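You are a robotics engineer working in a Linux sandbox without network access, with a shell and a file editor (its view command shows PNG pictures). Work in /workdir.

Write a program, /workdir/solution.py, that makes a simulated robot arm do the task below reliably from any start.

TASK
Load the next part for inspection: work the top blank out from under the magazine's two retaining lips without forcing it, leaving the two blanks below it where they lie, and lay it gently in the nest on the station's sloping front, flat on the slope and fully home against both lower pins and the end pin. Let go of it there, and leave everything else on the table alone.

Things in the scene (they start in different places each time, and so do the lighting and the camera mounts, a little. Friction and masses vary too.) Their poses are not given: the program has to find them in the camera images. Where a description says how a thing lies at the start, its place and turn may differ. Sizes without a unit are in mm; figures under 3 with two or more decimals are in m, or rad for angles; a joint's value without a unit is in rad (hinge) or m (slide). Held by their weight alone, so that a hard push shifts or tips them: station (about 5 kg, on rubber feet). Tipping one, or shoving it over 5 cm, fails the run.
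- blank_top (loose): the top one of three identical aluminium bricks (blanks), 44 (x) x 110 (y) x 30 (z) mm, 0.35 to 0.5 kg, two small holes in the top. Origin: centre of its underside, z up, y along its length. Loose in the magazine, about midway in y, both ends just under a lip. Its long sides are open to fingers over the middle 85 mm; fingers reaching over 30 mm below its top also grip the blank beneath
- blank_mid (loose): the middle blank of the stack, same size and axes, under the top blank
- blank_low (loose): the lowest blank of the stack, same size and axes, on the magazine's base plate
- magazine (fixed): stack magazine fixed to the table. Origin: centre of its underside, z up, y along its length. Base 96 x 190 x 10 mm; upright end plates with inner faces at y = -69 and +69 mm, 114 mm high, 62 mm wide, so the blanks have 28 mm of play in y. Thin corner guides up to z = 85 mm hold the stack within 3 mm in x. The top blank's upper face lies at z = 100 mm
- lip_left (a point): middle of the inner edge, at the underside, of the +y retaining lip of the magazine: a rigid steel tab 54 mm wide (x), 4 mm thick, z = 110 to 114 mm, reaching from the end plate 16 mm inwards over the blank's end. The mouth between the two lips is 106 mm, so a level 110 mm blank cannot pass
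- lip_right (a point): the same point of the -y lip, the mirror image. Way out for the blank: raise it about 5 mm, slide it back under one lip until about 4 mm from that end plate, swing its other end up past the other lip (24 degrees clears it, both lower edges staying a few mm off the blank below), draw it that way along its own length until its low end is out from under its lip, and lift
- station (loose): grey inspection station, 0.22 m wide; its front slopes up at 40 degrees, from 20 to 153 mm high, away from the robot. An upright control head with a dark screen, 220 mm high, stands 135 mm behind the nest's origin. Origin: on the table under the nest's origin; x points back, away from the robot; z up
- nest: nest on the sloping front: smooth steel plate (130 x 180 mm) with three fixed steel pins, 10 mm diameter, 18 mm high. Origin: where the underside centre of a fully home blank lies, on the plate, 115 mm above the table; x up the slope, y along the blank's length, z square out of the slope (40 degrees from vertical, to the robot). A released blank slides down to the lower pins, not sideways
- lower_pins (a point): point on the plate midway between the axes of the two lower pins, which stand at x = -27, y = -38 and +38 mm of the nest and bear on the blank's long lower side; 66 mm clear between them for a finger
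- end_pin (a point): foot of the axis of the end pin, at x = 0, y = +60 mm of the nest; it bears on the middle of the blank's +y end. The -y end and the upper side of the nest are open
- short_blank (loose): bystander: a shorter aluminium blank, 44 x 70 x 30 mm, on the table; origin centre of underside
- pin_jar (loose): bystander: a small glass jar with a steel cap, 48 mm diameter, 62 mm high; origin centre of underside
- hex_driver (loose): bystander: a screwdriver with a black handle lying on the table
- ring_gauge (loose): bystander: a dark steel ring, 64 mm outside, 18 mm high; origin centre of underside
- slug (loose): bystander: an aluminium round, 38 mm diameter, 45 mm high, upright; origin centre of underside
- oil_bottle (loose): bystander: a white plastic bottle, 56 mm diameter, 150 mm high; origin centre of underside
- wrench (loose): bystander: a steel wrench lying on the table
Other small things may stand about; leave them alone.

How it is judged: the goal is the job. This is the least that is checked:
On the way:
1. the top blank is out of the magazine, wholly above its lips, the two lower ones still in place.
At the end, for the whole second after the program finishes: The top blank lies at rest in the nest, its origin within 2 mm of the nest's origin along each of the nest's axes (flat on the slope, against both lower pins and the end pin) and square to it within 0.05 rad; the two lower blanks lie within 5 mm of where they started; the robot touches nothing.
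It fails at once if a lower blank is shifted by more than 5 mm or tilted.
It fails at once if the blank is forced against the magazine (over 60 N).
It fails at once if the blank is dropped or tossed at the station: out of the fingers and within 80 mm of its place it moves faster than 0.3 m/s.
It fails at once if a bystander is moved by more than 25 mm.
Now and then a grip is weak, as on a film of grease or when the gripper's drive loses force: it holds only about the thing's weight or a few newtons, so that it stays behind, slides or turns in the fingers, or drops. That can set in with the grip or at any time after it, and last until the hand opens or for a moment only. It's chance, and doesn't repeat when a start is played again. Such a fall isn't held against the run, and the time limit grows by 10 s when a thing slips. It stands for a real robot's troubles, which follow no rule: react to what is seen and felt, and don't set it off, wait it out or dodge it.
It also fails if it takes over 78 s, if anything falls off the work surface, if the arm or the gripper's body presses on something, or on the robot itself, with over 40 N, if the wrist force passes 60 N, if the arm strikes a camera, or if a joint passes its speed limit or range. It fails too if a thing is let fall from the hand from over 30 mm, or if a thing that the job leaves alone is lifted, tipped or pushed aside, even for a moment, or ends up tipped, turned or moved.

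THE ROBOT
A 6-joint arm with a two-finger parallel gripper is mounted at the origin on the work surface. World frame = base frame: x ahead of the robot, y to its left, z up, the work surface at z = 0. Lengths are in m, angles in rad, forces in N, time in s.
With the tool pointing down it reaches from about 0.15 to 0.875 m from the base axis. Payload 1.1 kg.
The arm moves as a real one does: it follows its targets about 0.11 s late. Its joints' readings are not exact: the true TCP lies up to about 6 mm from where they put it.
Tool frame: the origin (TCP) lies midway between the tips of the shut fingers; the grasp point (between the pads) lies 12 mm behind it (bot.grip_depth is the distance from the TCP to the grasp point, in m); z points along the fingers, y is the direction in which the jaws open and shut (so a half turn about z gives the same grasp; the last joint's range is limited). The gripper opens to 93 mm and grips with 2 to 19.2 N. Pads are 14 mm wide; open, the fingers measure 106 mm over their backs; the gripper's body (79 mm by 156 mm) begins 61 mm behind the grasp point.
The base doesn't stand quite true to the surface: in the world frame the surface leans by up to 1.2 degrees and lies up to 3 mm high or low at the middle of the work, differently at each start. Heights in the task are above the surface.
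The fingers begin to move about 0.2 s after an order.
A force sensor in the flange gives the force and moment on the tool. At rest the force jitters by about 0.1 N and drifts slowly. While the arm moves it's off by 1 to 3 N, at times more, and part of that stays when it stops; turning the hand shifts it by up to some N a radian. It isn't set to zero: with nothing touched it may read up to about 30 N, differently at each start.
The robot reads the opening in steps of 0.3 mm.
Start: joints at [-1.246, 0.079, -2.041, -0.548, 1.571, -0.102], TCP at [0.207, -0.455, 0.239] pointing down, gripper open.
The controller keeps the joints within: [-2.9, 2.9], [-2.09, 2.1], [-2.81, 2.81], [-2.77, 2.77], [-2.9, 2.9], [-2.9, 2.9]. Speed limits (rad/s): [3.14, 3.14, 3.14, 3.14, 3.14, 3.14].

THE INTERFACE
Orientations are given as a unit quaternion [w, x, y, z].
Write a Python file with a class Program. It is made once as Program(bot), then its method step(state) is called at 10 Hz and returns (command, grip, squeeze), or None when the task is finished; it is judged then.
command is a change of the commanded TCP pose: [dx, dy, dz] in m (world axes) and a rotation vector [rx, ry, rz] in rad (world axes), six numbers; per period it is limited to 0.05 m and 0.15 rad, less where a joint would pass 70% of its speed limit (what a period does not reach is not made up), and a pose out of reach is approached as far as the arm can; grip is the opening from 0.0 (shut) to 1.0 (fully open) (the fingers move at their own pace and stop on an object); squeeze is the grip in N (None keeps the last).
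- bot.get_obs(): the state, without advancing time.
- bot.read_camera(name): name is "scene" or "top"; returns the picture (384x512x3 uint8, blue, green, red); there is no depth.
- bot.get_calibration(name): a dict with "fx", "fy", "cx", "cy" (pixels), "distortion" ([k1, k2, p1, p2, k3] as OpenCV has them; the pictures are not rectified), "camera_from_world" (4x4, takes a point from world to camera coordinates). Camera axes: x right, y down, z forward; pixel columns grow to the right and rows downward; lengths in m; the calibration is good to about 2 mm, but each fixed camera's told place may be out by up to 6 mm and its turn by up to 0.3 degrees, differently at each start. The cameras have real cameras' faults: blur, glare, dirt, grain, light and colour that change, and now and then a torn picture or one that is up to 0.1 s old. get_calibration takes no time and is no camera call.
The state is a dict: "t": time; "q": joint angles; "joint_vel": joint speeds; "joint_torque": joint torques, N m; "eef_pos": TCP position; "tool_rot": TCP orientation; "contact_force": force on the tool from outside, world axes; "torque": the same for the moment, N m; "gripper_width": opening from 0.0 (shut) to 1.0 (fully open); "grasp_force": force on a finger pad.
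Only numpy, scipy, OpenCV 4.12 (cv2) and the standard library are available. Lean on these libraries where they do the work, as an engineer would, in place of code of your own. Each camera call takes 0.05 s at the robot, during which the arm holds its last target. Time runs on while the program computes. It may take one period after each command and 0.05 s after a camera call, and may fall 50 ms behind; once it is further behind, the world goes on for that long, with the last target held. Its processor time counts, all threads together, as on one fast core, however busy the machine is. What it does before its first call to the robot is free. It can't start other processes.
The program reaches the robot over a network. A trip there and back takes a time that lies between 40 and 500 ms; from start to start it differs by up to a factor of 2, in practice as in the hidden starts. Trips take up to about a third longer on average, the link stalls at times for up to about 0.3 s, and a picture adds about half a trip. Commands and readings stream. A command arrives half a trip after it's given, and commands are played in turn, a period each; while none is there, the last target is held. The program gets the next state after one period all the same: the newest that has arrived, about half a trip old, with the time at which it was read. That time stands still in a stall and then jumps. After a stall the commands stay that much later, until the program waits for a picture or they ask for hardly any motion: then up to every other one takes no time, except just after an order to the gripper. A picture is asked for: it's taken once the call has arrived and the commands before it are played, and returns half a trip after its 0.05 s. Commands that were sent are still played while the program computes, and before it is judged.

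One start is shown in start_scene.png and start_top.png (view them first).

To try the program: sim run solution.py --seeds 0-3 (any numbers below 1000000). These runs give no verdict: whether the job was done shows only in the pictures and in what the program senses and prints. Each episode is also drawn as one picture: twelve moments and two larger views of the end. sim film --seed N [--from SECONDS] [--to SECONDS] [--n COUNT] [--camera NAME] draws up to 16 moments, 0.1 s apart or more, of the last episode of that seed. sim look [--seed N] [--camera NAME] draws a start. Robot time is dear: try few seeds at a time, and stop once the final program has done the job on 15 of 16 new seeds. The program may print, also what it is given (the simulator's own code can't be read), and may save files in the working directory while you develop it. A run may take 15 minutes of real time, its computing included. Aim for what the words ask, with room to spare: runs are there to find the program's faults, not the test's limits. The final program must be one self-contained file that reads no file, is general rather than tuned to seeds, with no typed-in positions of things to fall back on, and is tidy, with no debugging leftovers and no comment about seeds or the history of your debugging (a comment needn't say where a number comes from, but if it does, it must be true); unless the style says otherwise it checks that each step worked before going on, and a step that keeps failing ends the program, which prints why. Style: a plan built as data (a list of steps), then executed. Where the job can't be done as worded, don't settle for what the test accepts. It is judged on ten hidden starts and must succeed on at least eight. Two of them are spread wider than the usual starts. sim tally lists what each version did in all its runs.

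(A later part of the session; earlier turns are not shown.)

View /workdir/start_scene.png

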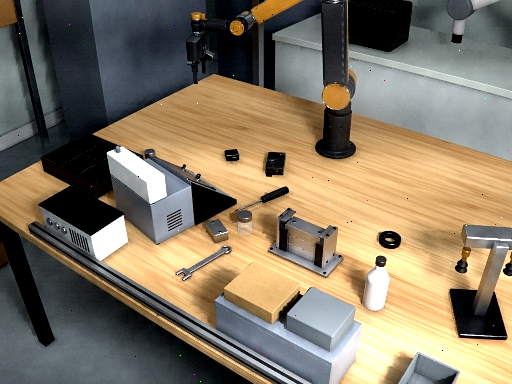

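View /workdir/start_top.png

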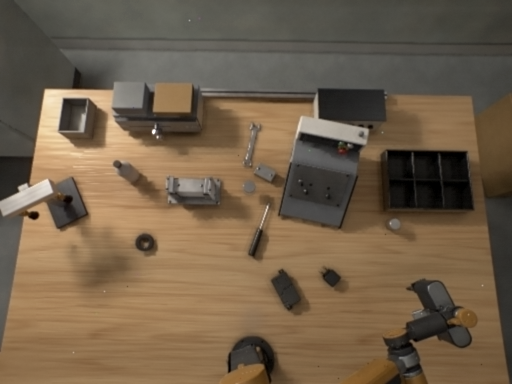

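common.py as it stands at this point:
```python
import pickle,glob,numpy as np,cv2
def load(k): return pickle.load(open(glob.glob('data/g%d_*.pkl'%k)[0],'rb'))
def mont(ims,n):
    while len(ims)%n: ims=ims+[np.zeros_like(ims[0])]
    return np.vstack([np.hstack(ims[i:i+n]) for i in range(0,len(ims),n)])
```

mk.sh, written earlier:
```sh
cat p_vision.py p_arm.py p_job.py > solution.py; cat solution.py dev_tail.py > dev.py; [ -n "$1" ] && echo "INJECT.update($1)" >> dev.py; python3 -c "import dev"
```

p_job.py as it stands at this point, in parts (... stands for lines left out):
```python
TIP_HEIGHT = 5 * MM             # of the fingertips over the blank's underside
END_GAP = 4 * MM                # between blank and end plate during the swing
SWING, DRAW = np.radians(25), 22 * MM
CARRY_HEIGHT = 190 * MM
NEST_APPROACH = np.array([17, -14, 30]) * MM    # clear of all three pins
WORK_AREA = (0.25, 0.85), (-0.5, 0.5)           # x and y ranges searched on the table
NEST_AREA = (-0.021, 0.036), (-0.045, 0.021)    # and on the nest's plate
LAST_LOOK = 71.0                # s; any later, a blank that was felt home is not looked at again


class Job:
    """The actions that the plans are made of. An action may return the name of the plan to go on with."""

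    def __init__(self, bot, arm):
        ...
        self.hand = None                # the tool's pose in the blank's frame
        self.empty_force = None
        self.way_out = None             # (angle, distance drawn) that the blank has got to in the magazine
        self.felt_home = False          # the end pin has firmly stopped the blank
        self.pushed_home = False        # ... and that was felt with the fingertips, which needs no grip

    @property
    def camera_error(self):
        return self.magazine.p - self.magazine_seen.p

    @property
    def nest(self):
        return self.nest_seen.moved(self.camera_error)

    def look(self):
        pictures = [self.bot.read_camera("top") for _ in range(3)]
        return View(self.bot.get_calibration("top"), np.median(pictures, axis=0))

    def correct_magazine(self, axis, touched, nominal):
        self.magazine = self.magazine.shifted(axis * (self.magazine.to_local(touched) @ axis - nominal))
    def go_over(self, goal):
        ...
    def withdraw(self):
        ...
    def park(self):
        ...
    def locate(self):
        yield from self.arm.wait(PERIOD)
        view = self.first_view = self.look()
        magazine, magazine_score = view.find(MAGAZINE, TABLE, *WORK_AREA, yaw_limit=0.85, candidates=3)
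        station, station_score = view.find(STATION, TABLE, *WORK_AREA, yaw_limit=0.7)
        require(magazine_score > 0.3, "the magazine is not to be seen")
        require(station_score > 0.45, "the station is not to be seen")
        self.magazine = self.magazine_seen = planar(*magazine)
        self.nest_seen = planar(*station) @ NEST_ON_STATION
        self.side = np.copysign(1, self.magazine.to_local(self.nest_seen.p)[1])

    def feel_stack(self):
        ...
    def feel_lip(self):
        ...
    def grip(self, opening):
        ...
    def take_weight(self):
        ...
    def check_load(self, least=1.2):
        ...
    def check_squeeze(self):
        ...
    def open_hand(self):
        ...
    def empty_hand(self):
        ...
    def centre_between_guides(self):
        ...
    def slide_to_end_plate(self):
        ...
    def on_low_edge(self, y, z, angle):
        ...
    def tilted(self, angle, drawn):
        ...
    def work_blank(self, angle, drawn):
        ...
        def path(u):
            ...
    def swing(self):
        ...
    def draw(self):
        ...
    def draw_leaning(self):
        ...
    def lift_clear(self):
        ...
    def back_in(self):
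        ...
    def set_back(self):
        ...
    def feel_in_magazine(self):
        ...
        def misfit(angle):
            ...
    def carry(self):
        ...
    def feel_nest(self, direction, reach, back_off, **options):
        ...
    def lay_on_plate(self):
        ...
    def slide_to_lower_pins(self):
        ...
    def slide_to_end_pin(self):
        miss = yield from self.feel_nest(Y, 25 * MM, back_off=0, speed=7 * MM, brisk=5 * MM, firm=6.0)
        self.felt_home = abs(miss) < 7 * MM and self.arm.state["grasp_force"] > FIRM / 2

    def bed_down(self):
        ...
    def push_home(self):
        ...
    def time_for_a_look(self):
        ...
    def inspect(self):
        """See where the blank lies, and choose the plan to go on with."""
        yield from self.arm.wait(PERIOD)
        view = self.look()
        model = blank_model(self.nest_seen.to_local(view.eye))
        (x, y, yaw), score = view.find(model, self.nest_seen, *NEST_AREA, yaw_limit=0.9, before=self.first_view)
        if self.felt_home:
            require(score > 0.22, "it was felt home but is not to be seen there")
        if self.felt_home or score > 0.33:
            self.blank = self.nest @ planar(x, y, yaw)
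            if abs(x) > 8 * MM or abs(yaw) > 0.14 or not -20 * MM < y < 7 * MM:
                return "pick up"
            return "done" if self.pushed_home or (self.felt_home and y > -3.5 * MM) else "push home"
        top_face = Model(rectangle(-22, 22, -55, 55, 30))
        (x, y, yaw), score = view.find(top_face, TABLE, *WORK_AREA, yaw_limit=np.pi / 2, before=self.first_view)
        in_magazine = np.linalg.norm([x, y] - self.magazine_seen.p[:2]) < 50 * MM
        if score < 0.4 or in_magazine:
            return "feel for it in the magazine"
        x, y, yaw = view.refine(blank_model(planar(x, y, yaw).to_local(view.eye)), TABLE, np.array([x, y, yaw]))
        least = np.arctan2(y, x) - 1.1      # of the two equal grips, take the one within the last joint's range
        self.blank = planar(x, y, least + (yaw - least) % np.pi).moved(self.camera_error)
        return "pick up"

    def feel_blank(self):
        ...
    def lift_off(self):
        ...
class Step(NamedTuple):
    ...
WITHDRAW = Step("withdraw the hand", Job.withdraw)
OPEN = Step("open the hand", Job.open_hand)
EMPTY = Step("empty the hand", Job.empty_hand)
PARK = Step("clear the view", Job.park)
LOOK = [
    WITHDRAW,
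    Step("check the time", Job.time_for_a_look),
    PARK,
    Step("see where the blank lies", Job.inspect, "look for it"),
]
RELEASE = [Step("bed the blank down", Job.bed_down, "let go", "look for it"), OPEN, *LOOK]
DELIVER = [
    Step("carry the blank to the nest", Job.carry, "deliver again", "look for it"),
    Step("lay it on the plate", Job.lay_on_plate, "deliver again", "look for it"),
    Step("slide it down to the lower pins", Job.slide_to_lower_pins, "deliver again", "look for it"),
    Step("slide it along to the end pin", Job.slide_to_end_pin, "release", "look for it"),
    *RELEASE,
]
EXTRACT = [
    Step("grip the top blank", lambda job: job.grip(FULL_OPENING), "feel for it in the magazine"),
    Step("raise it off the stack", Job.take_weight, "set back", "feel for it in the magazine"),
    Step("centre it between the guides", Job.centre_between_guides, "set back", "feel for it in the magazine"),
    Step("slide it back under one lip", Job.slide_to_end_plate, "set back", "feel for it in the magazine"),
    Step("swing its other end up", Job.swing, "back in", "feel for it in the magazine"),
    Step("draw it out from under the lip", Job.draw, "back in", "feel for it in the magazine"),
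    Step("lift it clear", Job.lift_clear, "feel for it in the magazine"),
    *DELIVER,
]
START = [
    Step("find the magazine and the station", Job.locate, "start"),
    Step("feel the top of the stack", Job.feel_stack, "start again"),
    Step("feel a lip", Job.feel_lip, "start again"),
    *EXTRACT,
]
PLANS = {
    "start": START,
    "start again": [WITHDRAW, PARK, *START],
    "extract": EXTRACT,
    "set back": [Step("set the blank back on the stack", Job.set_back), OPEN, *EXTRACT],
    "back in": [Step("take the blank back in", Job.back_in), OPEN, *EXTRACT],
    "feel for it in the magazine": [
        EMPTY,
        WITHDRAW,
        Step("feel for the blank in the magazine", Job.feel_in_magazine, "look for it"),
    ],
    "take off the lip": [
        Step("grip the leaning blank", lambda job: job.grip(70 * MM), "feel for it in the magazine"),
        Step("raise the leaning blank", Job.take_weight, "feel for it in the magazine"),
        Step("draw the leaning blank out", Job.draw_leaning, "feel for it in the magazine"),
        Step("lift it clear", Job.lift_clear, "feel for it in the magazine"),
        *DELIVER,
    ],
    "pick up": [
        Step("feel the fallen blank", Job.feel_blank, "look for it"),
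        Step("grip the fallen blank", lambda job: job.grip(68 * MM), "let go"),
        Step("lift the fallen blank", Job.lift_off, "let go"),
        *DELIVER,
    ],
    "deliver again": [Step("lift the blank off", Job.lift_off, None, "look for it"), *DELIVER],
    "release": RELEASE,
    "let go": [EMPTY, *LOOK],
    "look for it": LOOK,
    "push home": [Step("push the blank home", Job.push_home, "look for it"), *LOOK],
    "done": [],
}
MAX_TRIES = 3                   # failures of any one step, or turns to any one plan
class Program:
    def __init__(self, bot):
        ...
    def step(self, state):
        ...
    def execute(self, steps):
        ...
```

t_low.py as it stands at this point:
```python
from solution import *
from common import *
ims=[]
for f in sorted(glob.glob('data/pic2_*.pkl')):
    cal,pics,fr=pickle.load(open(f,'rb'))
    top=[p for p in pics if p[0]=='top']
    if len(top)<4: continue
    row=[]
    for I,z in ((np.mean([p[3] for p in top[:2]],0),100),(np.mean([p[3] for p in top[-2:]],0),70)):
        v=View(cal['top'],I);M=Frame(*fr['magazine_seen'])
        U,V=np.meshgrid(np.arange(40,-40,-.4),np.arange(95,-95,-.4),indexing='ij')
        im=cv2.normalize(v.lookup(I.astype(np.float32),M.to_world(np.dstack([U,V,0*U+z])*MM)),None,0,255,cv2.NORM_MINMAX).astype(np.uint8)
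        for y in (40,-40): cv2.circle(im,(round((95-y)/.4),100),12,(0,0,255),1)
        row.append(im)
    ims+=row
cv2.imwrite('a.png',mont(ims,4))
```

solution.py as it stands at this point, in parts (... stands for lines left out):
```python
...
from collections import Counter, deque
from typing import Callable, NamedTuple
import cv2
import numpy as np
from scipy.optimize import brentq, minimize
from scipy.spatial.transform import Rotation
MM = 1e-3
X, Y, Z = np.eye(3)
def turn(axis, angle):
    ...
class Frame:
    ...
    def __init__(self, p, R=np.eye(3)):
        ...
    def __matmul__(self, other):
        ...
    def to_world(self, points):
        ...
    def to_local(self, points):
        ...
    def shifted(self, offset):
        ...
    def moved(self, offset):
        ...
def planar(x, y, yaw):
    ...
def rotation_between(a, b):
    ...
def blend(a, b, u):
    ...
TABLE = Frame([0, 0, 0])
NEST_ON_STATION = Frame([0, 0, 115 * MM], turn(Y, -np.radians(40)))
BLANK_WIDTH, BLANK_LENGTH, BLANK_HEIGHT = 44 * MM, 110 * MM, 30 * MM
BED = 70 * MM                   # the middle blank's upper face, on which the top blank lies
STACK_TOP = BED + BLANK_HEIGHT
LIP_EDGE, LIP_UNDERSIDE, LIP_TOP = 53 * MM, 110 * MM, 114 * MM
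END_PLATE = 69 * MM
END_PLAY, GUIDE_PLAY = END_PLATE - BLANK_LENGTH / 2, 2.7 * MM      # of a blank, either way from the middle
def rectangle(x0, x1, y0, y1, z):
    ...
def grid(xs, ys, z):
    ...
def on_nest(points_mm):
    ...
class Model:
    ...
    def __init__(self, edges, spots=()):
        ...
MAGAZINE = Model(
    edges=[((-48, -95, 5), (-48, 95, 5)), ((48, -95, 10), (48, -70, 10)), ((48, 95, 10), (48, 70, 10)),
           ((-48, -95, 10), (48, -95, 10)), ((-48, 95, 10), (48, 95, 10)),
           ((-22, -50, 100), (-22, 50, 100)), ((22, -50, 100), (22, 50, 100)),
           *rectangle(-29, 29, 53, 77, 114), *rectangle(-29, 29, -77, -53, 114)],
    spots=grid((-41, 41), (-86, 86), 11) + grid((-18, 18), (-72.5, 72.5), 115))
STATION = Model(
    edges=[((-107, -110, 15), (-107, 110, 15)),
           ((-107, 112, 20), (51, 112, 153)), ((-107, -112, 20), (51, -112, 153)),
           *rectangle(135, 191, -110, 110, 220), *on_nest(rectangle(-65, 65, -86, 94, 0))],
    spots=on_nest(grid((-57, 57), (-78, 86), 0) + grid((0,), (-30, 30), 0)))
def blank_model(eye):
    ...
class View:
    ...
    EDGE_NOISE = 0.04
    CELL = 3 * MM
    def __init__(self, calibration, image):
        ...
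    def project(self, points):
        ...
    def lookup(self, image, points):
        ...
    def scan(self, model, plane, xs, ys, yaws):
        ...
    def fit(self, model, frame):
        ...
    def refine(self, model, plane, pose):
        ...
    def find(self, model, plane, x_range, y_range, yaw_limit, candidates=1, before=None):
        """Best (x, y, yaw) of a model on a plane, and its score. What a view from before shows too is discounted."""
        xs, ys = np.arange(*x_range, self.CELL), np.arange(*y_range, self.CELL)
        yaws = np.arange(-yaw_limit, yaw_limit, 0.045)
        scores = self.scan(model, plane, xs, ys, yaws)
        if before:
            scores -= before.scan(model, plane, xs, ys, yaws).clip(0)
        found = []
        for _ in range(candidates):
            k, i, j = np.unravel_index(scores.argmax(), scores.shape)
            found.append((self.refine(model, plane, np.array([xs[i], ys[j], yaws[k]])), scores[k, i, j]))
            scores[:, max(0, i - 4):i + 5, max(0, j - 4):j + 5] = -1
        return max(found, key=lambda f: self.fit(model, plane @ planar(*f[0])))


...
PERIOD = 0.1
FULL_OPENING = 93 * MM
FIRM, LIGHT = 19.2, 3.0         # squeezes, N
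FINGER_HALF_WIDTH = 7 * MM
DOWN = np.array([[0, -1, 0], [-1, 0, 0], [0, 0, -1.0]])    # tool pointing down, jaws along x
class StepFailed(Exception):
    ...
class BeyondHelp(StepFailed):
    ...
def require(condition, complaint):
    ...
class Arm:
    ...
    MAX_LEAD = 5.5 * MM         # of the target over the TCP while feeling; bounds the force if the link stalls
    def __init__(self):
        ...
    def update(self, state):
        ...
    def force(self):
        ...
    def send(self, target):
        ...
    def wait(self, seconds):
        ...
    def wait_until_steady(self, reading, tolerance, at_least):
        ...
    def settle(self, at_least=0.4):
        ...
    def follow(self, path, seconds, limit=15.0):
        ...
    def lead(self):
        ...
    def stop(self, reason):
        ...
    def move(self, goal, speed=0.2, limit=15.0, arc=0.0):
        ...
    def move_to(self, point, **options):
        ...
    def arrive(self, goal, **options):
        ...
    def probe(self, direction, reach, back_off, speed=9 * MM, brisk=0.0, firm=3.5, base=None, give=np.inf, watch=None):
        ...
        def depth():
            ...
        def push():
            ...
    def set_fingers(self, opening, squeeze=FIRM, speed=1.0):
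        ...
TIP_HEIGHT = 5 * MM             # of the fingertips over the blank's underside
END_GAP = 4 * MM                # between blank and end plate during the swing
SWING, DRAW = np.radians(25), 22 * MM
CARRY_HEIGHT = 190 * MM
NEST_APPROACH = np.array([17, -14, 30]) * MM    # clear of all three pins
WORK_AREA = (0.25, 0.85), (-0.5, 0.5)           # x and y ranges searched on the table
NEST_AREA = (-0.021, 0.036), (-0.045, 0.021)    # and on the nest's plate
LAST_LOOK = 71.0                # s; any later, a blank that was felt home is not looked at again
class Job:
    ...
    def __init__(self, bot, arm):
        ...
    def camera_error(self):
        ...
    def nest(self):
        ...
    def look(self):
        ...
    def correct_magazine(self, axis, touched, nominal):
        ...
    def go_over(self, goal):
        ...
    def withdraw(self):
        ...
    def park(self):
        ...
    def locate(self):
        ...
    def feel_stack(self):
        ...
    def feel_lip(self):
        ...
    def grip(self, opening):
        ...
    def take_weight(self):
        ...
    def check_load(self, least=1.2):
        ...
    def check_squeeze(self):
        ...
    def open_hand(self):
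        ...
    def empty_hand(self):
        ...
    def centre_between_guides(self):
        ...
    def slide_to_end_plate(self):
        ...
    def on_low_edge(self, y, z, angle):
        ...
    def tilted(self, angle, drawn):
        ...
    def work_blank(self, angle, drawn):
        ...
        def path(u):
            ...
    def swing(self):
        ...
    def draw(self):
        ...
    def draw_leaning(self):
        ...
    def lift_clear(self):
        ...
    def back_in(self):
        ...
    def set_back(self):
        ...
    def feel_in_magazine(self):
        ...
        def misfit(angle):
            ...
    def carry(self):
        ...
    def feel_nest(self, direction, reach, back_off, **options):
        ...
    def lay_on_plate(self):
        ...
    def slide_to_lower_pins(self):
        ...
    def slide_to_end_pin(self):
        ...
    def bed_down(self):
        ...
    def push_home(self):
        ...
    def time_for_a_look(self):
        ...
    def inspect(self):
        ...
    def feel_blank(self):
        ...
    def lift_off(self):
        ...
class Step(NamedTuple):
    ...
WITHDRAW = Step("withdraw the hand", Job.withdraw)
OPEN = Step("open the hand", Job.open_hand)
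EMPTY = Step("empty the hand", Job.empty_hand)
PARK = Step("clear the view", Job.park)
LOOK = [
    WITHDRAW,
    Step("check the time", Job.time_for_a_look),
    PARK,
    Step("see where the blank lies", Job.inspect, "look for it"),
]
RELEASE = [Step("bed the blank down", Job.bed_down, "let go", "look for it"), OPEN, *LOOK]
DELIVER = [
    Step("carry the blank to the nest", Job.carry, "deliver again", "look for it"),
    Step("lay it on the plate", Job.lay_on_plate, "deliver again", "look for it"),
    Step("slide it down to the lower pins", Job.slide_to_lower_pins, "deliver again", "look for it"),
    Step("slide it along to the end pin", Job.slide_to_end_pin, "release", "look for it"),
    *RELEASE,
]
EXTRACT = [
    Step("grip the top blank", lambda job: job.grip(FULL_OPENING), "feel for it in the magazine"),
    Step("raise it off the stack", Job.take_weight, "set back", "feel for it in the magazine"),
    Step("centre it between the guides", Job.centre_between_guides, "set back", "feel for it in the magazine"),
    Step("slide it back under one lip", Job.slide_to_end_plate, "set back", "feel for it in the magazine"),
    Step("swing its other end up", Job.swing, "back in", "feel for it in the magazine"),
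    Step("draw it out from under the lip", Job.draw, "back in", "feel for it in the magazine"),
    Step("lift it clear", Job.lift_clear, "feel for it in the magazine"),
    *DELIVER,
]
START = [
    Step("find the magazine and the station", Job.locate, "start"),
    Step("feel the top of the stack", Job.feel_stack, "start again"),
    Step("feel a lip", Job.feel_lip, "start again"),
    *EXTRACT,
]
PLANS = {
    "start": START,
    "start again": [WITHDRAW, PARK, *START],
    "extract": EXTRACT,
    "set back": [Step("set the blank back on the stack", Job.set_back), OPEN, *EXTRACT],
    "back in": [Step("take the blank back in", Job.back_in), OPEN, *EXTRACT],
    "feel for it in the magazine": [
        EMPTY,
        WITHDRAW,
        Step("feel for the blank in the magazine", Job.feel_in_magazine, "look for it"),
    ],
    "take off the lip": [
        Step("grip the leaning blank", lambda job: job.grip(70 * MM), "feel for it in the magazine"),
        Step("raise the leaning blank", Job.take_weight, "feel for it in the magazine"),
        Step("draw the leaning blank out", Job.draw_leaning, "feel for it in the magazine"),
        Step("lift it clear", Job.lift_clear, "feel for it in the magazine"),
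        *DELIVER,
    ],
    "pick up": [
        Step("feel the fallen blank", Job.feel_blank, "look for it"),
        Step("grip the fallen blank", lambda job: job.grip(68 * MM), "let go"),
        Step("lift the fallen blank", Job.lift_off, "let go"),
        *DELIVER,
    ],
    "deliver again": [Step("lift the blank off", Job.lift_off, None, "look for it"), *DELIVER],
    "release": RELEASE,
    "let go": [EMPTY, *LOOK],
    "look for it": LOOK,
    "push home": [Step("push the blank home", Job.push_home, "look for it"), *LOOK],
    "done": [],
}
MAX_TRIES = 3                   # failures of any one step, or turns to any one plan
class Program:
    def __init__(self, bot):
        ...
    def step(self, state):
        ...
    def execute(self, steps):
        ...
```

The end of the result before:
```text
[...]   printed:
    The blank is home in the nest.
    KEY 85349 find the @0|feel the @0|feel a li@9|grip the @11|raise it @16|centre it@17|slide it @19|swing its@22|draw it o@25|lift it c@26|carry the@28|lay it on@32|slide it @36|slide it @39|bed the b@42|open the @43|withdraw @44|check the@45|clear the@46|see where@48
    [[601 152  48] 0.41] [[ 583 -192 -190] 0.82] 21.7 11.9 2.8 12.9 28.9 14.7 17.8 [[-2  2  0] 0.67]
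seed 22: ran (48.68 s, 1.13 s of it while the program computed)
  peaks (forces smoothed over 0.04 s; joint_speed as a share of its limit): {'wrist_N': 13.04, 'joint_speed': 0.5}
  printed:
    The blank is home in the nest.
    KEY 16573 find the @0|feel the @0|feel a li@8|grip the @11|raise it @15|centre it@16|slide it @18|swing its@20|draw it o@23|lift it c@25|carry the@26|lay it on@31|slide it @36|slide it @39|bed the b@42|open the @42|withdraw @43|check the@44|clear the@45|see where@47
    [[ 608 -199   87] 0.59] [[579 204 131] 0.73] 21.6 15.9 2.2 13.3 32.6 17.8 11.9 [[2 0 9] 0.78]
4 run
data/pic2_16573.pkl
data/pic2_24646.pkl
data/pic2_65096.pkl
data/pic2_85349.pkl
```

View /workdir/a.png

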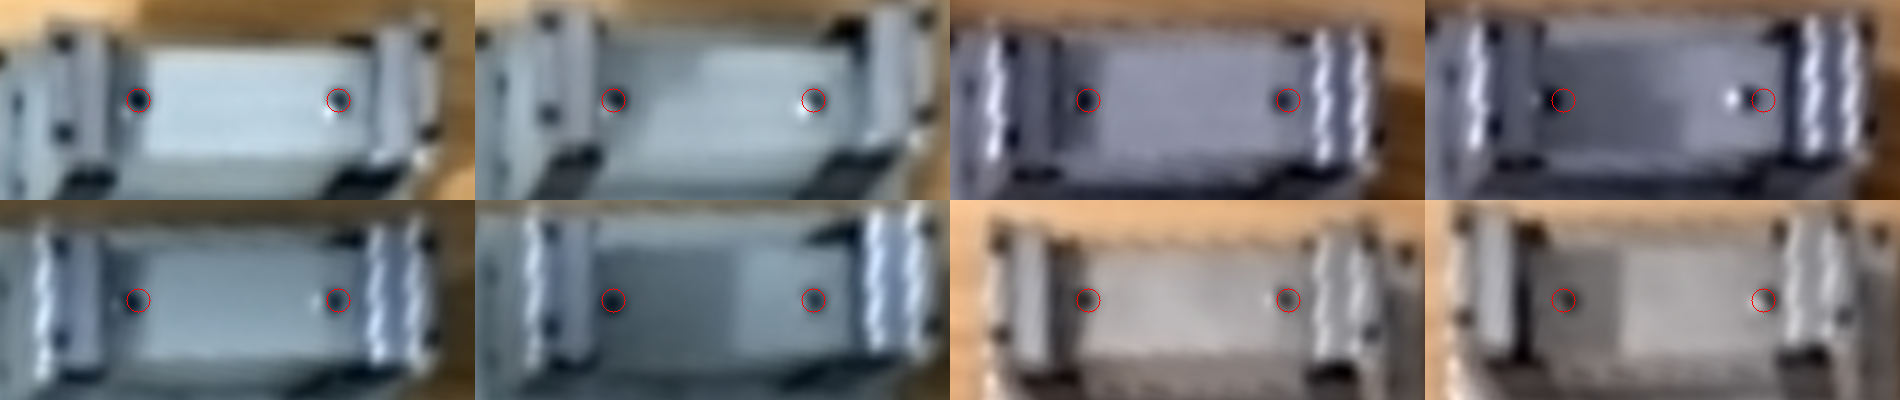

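```bash
cd /workdir; python3 - <<'E'
def sub(s,a,b):
    assert s.count(a)==1,(a,s.count(a)); return s.replace(a,b)
s=open('p_job.py').read()
s=sub(s,'''    @property
    def camera_error(self):
        return self.magazine.p - self.magazine_seen.p

    @property
    def nest(self):
        return self.nest_seen.moved(self.camera_error)
''','''    def for_arm(self, seen):
        """Where the arm will find what the camera has seen, going by the touches at the magazine."""
        away = seen.p - self.magazine_seen.p
        return Frame(self.magazine.p + away * [CAMERA_SCALE, CAMERA_SCALE, 1], seen.R)

    @property
    def nest(self):
        return self.for_arm(self.nest_seen)
''')
s=sub(s,"planar(x, y, least + (yaw - least) % np.pi).moved(self.camera_error)","self.for_arm(planar(x, y, least + (yaw - least) % np.pi))")
s=sub(s,"LAST_LOOK =","CAMERA_SCALE = 0.992            # distances across the table as the arm feels them over as the camera sees them\nLAST_LOOK =")
s=sub(s,"abs(miss) < 7 * MM","abs(miss) < 9 * MM")
s=sub(s,"candidates=3","candidates=5")
open('p_job.py','w').write(s)
E
sh mk.sh; cat > t_marg.py <<'E'
from solution import *
from common import *
D=[(d['top_cal'],d['top'][0]) for d in map(load,range(16))]
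for f in glob.glob('data/pic2_*'):
    cal,pics,fr=pickle.load(open(f,'rb'));D.append((cal['top'],pics[0][3]))
for cal,im in D:
    v=View(cal,im);xs,ys=np.arange(.25,.85,.003),np.arange(-.5,.5,.003);yaws=np.arange(-.85,.85,.045)
    S=v.scan(MAGAZINE,TABLE,xs,ys,yaws);o=[]
    for _ in range(5):
        k,i,j=np.unravel_index(S.argmax(),S.shape);p=v.refine(MAGAZINE,TABLE,np.array([xs[i],ys[j],yaws[k]]))
        o.append('%.2f/%.1f(%d,%d)'%(S[k,i,j],v.fit(MAGAZINE,planar(*p)),p[0]*100,p[1]*100));S[:,max(0,i-4):i+5,max(0,j-4):j+5]=-1
    print(*o)
E
python3 t_marg.py
```

```text
0.46/2.7(56,12) 0.36/2.7(56,12) 0.34/1.6(63,-20) 0.34/2.0(72,1) 0.30/1.6(78,1)
0.66/4.0(53,-17) 0.48/2.1(53,-14) 0.46/2.1(54,-18) 0.39/2.6(52,-17) 0.38/2.1(82,26)
0.61/3.5(65,-13) 0.47/2.0(66,-15) 0.41/2.0(64,-11) 0.38/3.5(65,-13) 0.34/1.9(73,31)
0.58/3.9(55,14) 0.45/2.5(54,12) 0.41/2.0(56,16) 0.38/1.9(61,-22) 0.36/2.5(55,12)
0.60/3.7(51,-26) 0.48/2.3(52,-27) 0.45/2.3(51,-24) 0.37/2.4(69,34) 0.37/2.1(51,-23)
0.59/3.9(51,29) 0.48/2.3(51,28) 0.42/2.3(51,31) 0.37/1.9(52,26) 0.36/2.0(50,30)
0.58/3.5(50,-9) 0.39/3.5(50,-9) 0.39/2.0(50,-11) 0.37/1.6(49,-6) 0.36/3.5(50,-9)
0.59/3.8(52,-28) 0.42/2.1(52,-30) 0.37/2.3(52,-28) 0.36/1.9(53,-26) 0.33/2.3(75,33)
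0.63/4.0(62,-10) 0.43/4.0(62,-10) 0.37/2.3(71,28) 0.36/2.2(61,-8) 0.35/2.3(81,28)
0.60/3.5(56,16) 0.43/3.5(56,16) 0.35/1.6(55,17) 0.34/2.0(82,28) 0.34/1.6(56,18)
0.56/3.0(57,18) 0.46/3.0(57,18) 0.38/1.7(57,19) 0.36/2.1(81,-29) 0.33/1.5(56,14)
0.61/3.9(60,27) 0.52/3.9(60,27) 0.42/2.0(61,29) 0.36/2.3(59,27) 0.34/2.2(60,24)
0.65/3.6(55,-15) 0.48/3.7(55,-15) 0.44/2.3(55,-13) 0.39/2.3(55,-14) 0.35/1.9(56,-18)
0.61/3.6(56,-13) 0.50/3.6(56,-13) 0.39/1.9(55,-11) 0.35/1.6(56,-16) 0.34/2.3(82,29)
0.54/3.7(47,-27) 0.45/2.6(47,-28) 0.41/1.6(47,-27) 0.38/2.5(77,28) 0.34/1.7(49,-29)
0.64/3.7(50,-21) 0.49/3.7(50,-21) 0.40/2.2(50,-18) 0.35/2.1(74,29) 0.34/1.8(49,-22)
0.63/3.6(51,-26) 0.54/3.6(51,-26) 0.38/1.9(50,-23) 0.38/2.3(50,-28) 0.35/2.5(52,-26)
0.64/4.1(60,15) 0.48/2.1(60,13) 0.41/4.1(60,15) 0.39/2.5(60,12) 0.38/1.9(60,16)
0.65/3.7(55,-15) 0.48/3.7(55,-15) 0.45/2.4(54,-14) 0.40/2.4(55,-14) 0.34/2.0(56,-18)
0.58/3.8(60,-19) 0.46/3.8(60,-19) 0.37/2.7(72,26) 0.35/2.1(84,28) 0.34/2.4(83,30)
```

```bash
cd /workdir; sed -i 's/key=lambda f: self.fit(model, plane @ planar(\*f\[0\])))/key=lambda f: self.fit(model, plane @ planar(*f[0])) + 3 * f[1])/' p_vision.py; sh mk.sh; grep -n "3 \* f" solution.py; sim run solution.py --seeds 1000-1007
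```

```text
208:        return max(found, key=lambda f: self.fit(model, plane @ planar(*f[0])) + 3 * f[1])
seed 1000: ran (52.12 s, 0.68 s of it while the program computed)
  peaks (forces smoothed over 0.04 s; joint_speed as a share of its limit): {'wrist_N': 8.67, 'joint_speed': 0.49}
  printed:
    The blank is home in the nest.
seed 1001: ran (52.0 s, 0.84 s of it while the program computed)
  peaks (forces smoothed over 0.04 s; joint_speed as a share of its limit): {'wrist_N': 14.04, 'joint_speed': 0.44}
  printed:
    The blank is home in the nest.
seed 1002: ran (50.32 s, 0.83 s of it while the program computed)
  peaks (forces smoothed over 0.04 s; joint_speed as a share of its limit): {'wrist_N': 11.99, 'joint_speed': 0.48}
  printed:
    The blank is home in the nest.
seed 1003: ran (51.65 s, 1.0 s of it while the program computed)
  peaks (forces smoothed over 0.04 s; joint_speed as a share of its limit): {'wrist_N': 12.12, 'joint_speed': 0.4}
  printed:
    The blank is home in the nest.
seed 1004: ran (50.23 s, 0.72 s of it while the program computed)
  peaks (forces smoothed over 0.04 s; joint_speed as a share of its limit): {'wrist_N': 15.96, 'joint_speed': 0.44}
  printed:
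    The blank is home in the nest.
seed 1005: ran (51.13 s, 0.68 s of it while the program computed)
  peaks (forces smoothed over 0.04 s; joint_speed as a share of its limit): {'wrist_N': 12.61, 'joint_speed': 0.44}
  printed:
    The blank is home in the nest.
seed 1006: ran (53.6 s, 0.69 s of it while the program computed)
  peaks (forces smoothed over 0.04 s; joint_speed as a share of its limit): {'wrist_N': 13.62, 'joint_speed': 0.48}
  printed:
    The blank is home in the nest.
seed 1007: ran (50.92 s, 1.1 s of it while the program computed)
  peaks (forces smoothed over 0.04 s; joint_speed as a share of its limit): {'wrist_N': 9.1, 'joint_speed': 0.42}
  printed:
    The blank is home in the nest.
seed 1000 drawn, picture: /workdir/pics/film_55_1000.png
seed 1001 drawn, picture: /workdir/pics/film_55_1001.png
seed 1002 drawn, picture: /workdir/pics/film_55_1002.png
seed 1003 drawn, picture: /workdir/pics/film_55_1003.png
seed 1004 drawn, picture: /workdir/pics/film_55_1004.png
seed 1005 drawn, picture: /workdir/pics/film_55_1005.png
seed 1006 drawn, picture: /workdir/pics/film_55_1006.png
seed 1007 drawn, picture: /workdir/pics/film_55_1007.png
8 run
```

```bash
cd /workdir; sim run solution.py --seeds 1008-1015 | grep -v drawn; python3 - <<'E'
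import glob,cv2,numpy as np
from common import mont
fs=[glob.glob('pics/film_*_%d.png'%k)[0] for k in range(1000,1016)]
I=[cv2.imread(f) for f in fs]
cv2.imwrite('a.png',mont([cv2.resize(i[790:990,110:480],None,fx=1.35,fy=1.35,interpolation=cv2.INTER_CUBIC) for i in I],4))
cv2.imwrite('b.png',mont([cv2.resize(i[810:1030,690:1060],None,fx=1.35,fy=1.35,interpolation=cv2.INTER_CUBIC) for i in I],4))
E
sim tally
```

View /workdir/a.png

View /workdir/b.png

```text
seed 1008: ran (48.98 s, 0.82 s of it while the program computed)
  peaks (forces smoothed over 0.04 s; joint_speed as a share of its limit): {'wrist_N': 9.66, 'joint_speed': 0.46}
  printed:
    The blank is home in the nest.
seed 1009: ran (51.38 s, 0.92 s of it while the program computed)
  peaks (forces smoothed over 0.04 s; joint_speed as a share of its limit): {'wrist_N': 10.85, 'joint_speed': 0.42}
  printed:
    The blank is home in the nest.
seed 1010: ran (50.94 s, 0.89 s of it while the program computed)
  peaks (forces smoothed over 0.04 s; joint_speed as a share of its limit): {'wrist_N': 21.92, 'joint_speed': 0.51}
  printed:
    The blank is home in the nest.
seed 1011: ran (49.8 s, 0.85 s of it while the program computed)
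  peaks (forces smoothed over 0.04 s; joint_speed as a share of its limit): {'wrist_N': 9.72, 'joint_speed': 0.5}
  printed:
    The blank is home in the nest.
seed 1012: ran (51.26 s, 0.9 s of it while the program computed)
  peaks (forces smoothed over 0.04 s; joint_speed as a share of its limit): {'wrist_N': 12.85, 'joint_speed': 0.46}
  printed:
    The blank is home in the nest.
seed 1013: ran (51.38 s, 0.91 s of it while the program computed)
  peaks (forces smoothed over 0.04 s; joint_speed as a share of its limit): {'wrist_N': 11.25, 'joint_speed': 0.39}
  printed:
    The blank is home in the nest.
seed 1014: ran (49.42 s, 1.06 s of it while the program computed)
  peaks (forces smoothed over 0.04 s; joint_speed as a share of its limit): {'wrist_N': 13.23, 'joint_speed': 0.48}
  printed:
    The blank is home in the nest.
seed 1015: ran (49.64 s, 0.9 s of it while the program computed)
  peaks (forces smoothed over 0.04 s; joint_speed as a share of its limit): {'wrist_N': 12.8, 'joint_speed': 0.48}
  printed:
    The blank is home in the nest.
8 run
version 1, grab.py: 1 runs, on seeds 0; peak wrist force 0 N, highest fall 0 mm, largest shift of a thing to be left alone 0 mm
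version 2, grab.py: 15 runs, on seeds 1-15; peak wrist force 0 N, highest fall 0 mm, largest shift of a thing to be left alone 0 mm
version 3, e1.py: 1 runs, on seeds 1; peak wrist force 16 N, highest fall 0 mm, largest shift of a thing to be left alone 0 mm
version 4, dev.py: 3 runs, on seeds 0-2; peak wrist force 28 N, highest fall 0 mm, largest shift of a thing to be left alone 0 mm
version 5, dev.py: 8 runs, on seeds 3-10; peak wrist force 22 N, highest fall 0 mm, largest shift of a thing to be left alone 0 mm
version 6, dev.py: 4 runs, on seeds 11-14; peak wrist force 16 N, highest fall 0 mm, largest shift of a thing to be left alone 0 mm
version 7, dev.py: 4 runs, on seeds 11-14; peak wrist force 16 N, highest fall 78 mm, largest shift of a thing to be left alone 105 mm
version 8, dev.py: 4 runs, on seeds 11-14; peak wrist force 19 N, highest fall 50 mm, largest shift of a thing to be left alone 96 mm
version 9, dev.py: 3 runs, on seeds 11-12,14; peak wrist force 14 N, highest fall 8 mm, largest shift of a thing to be left alone 1 mm
version 10, dev.py: 4 runs, on seeds 10,20-22; peak wrist force 14 N, highest fall 0 mm, largest shift of a thing to be left alone 0 mm
version 11, solution.py as it stands: 16 runs, on seeds 1000-1015; peak wrist force 22 N, highest fall 0 mm, largest shift of a thing to be left alone 0 mm
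```

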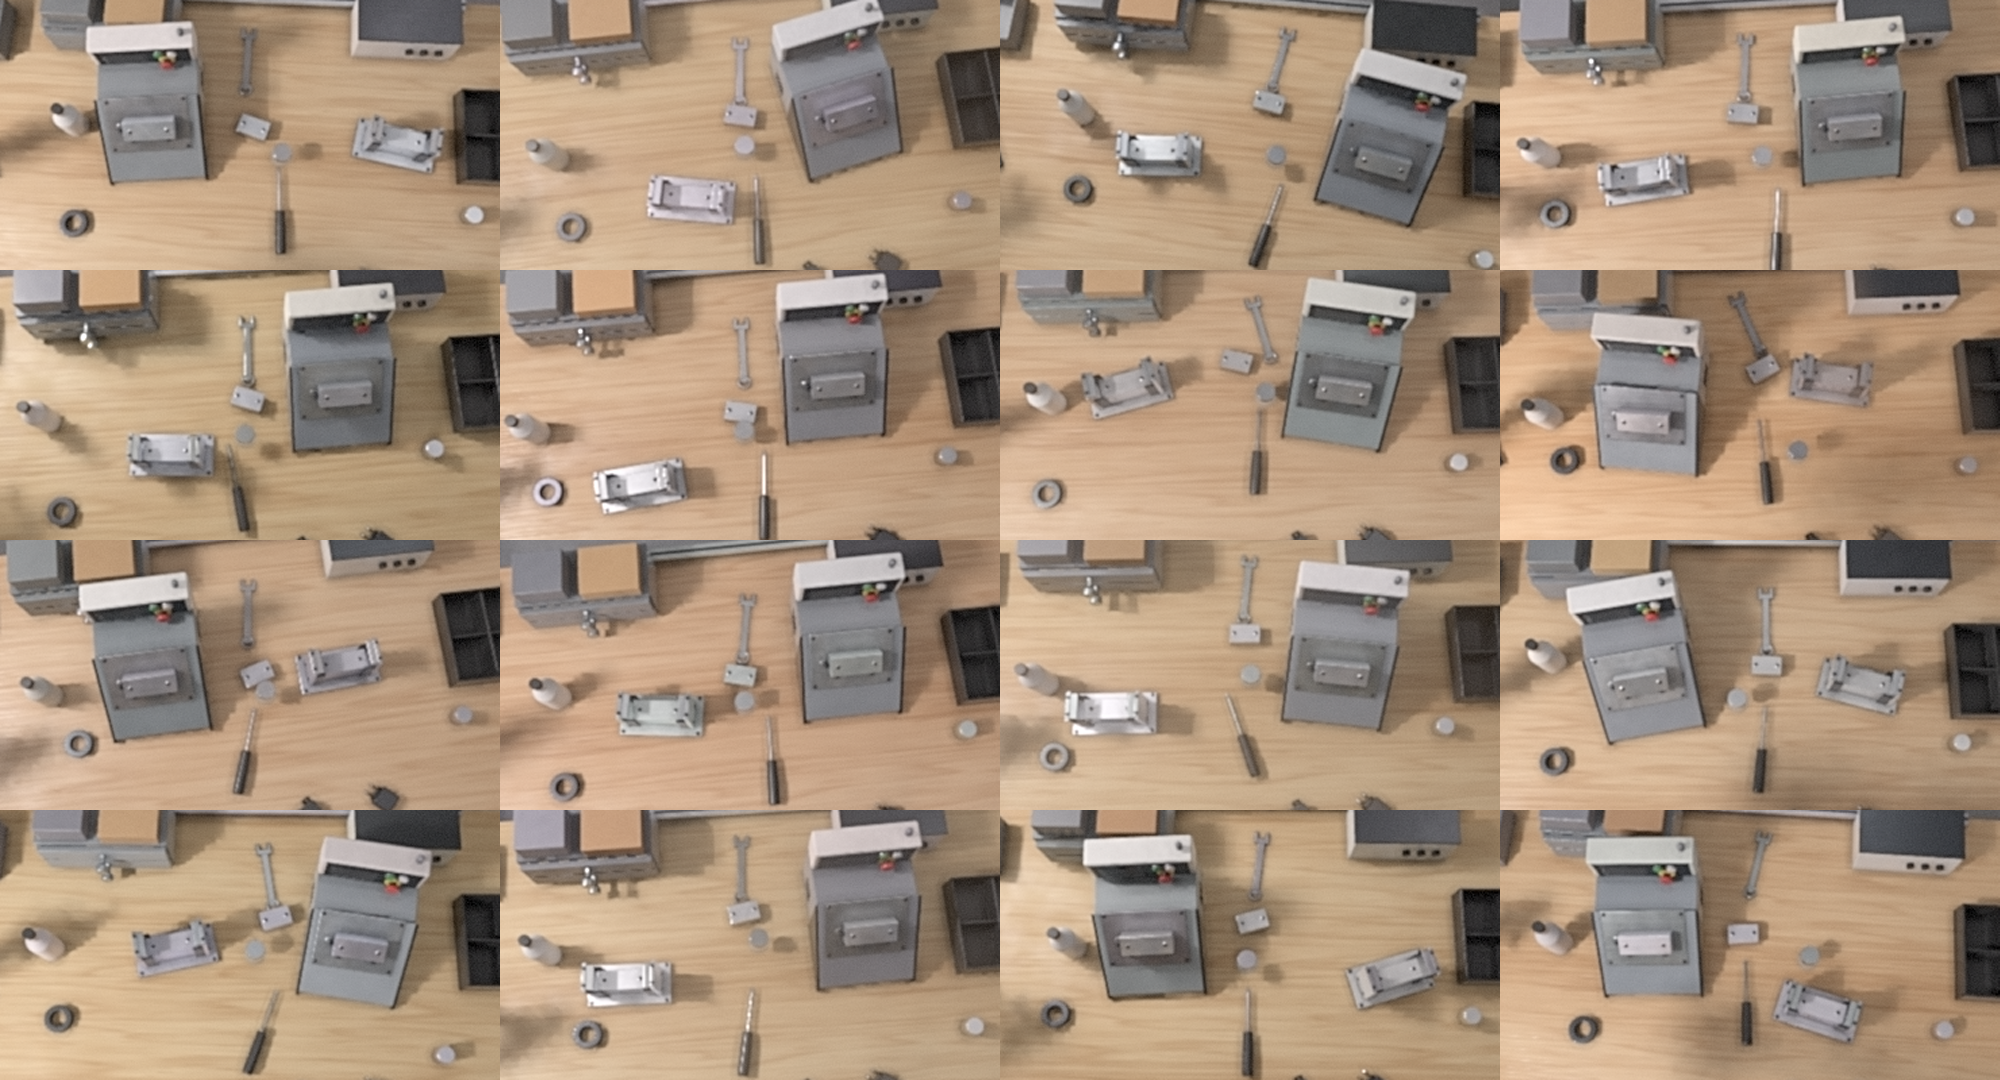

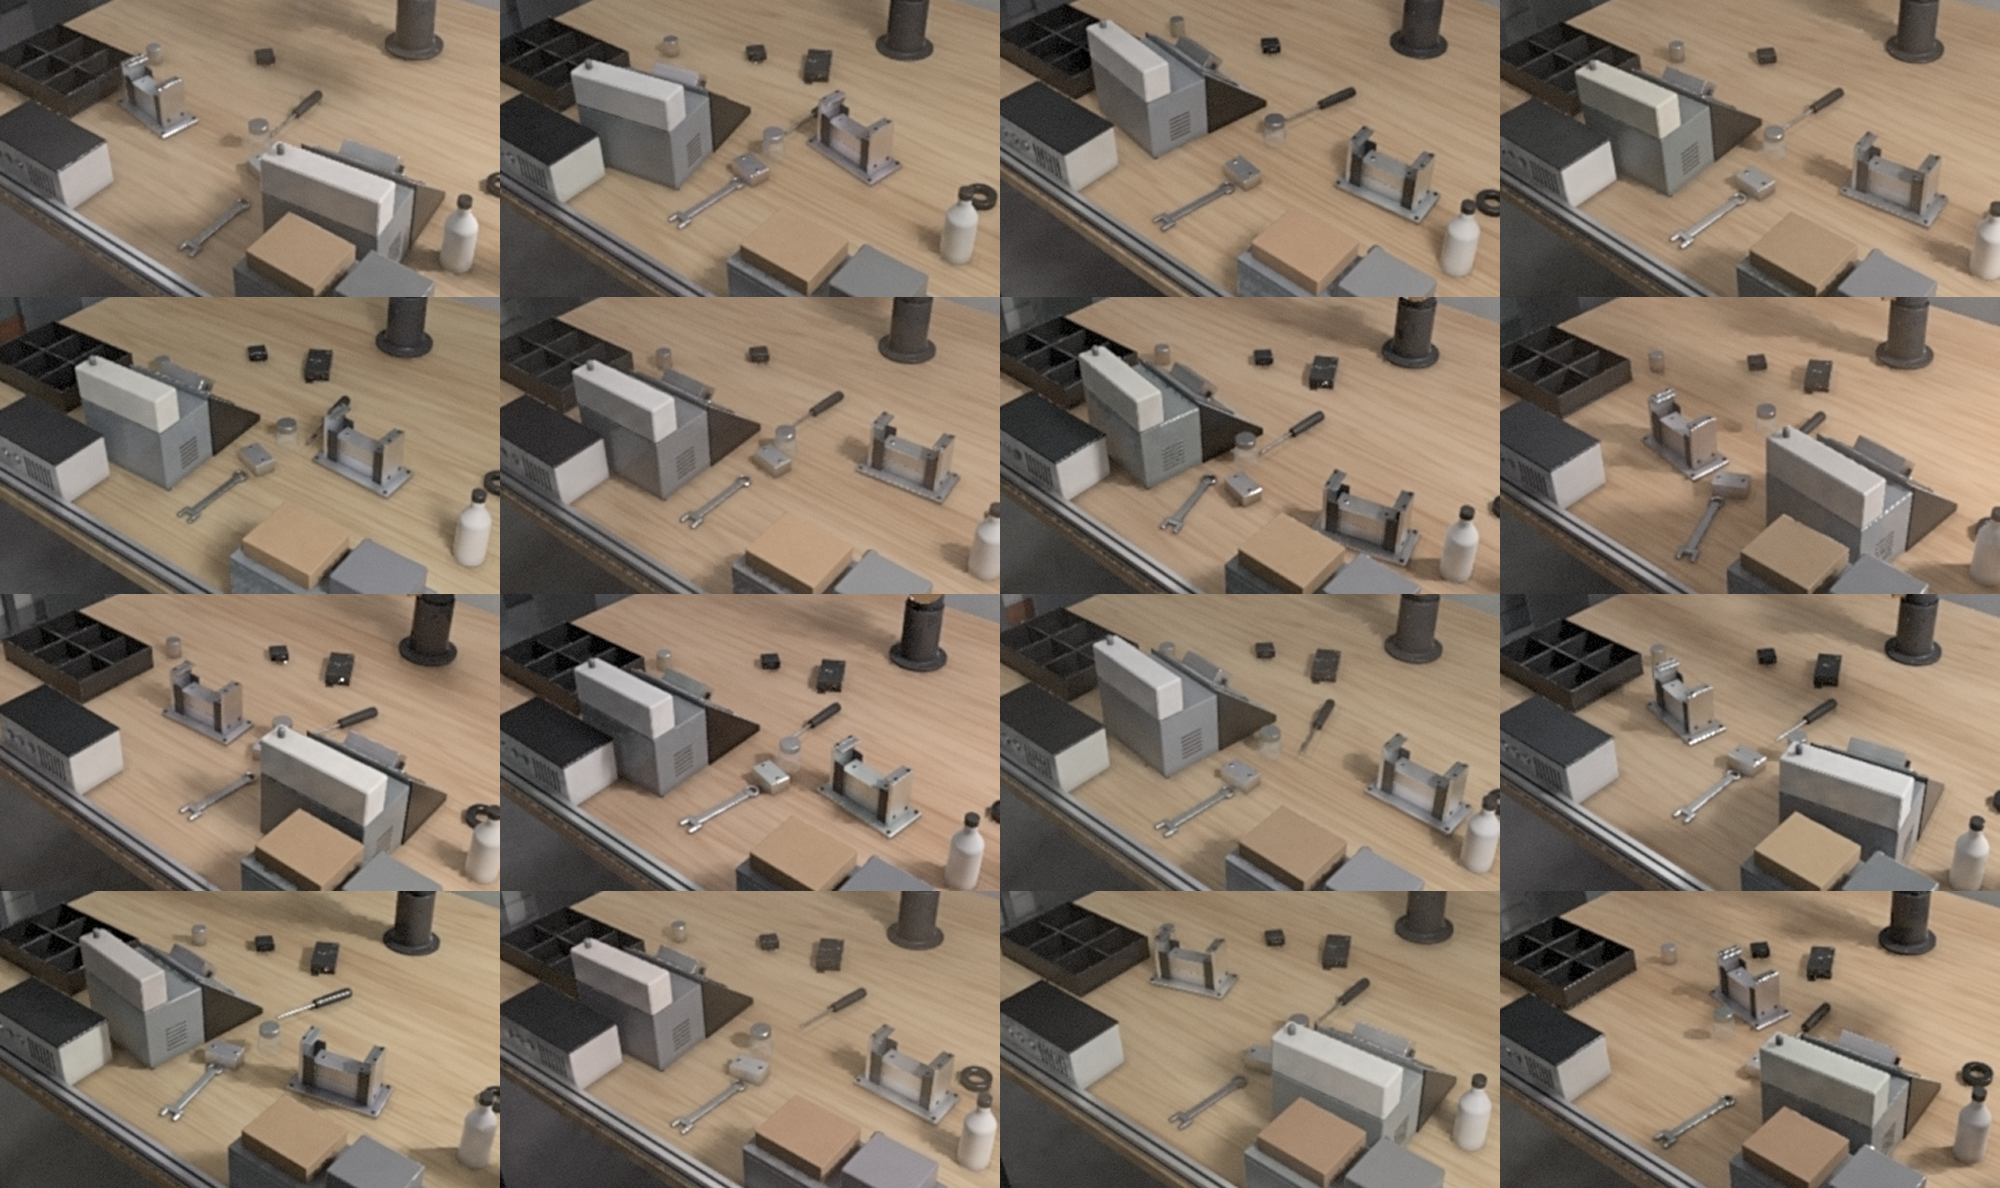

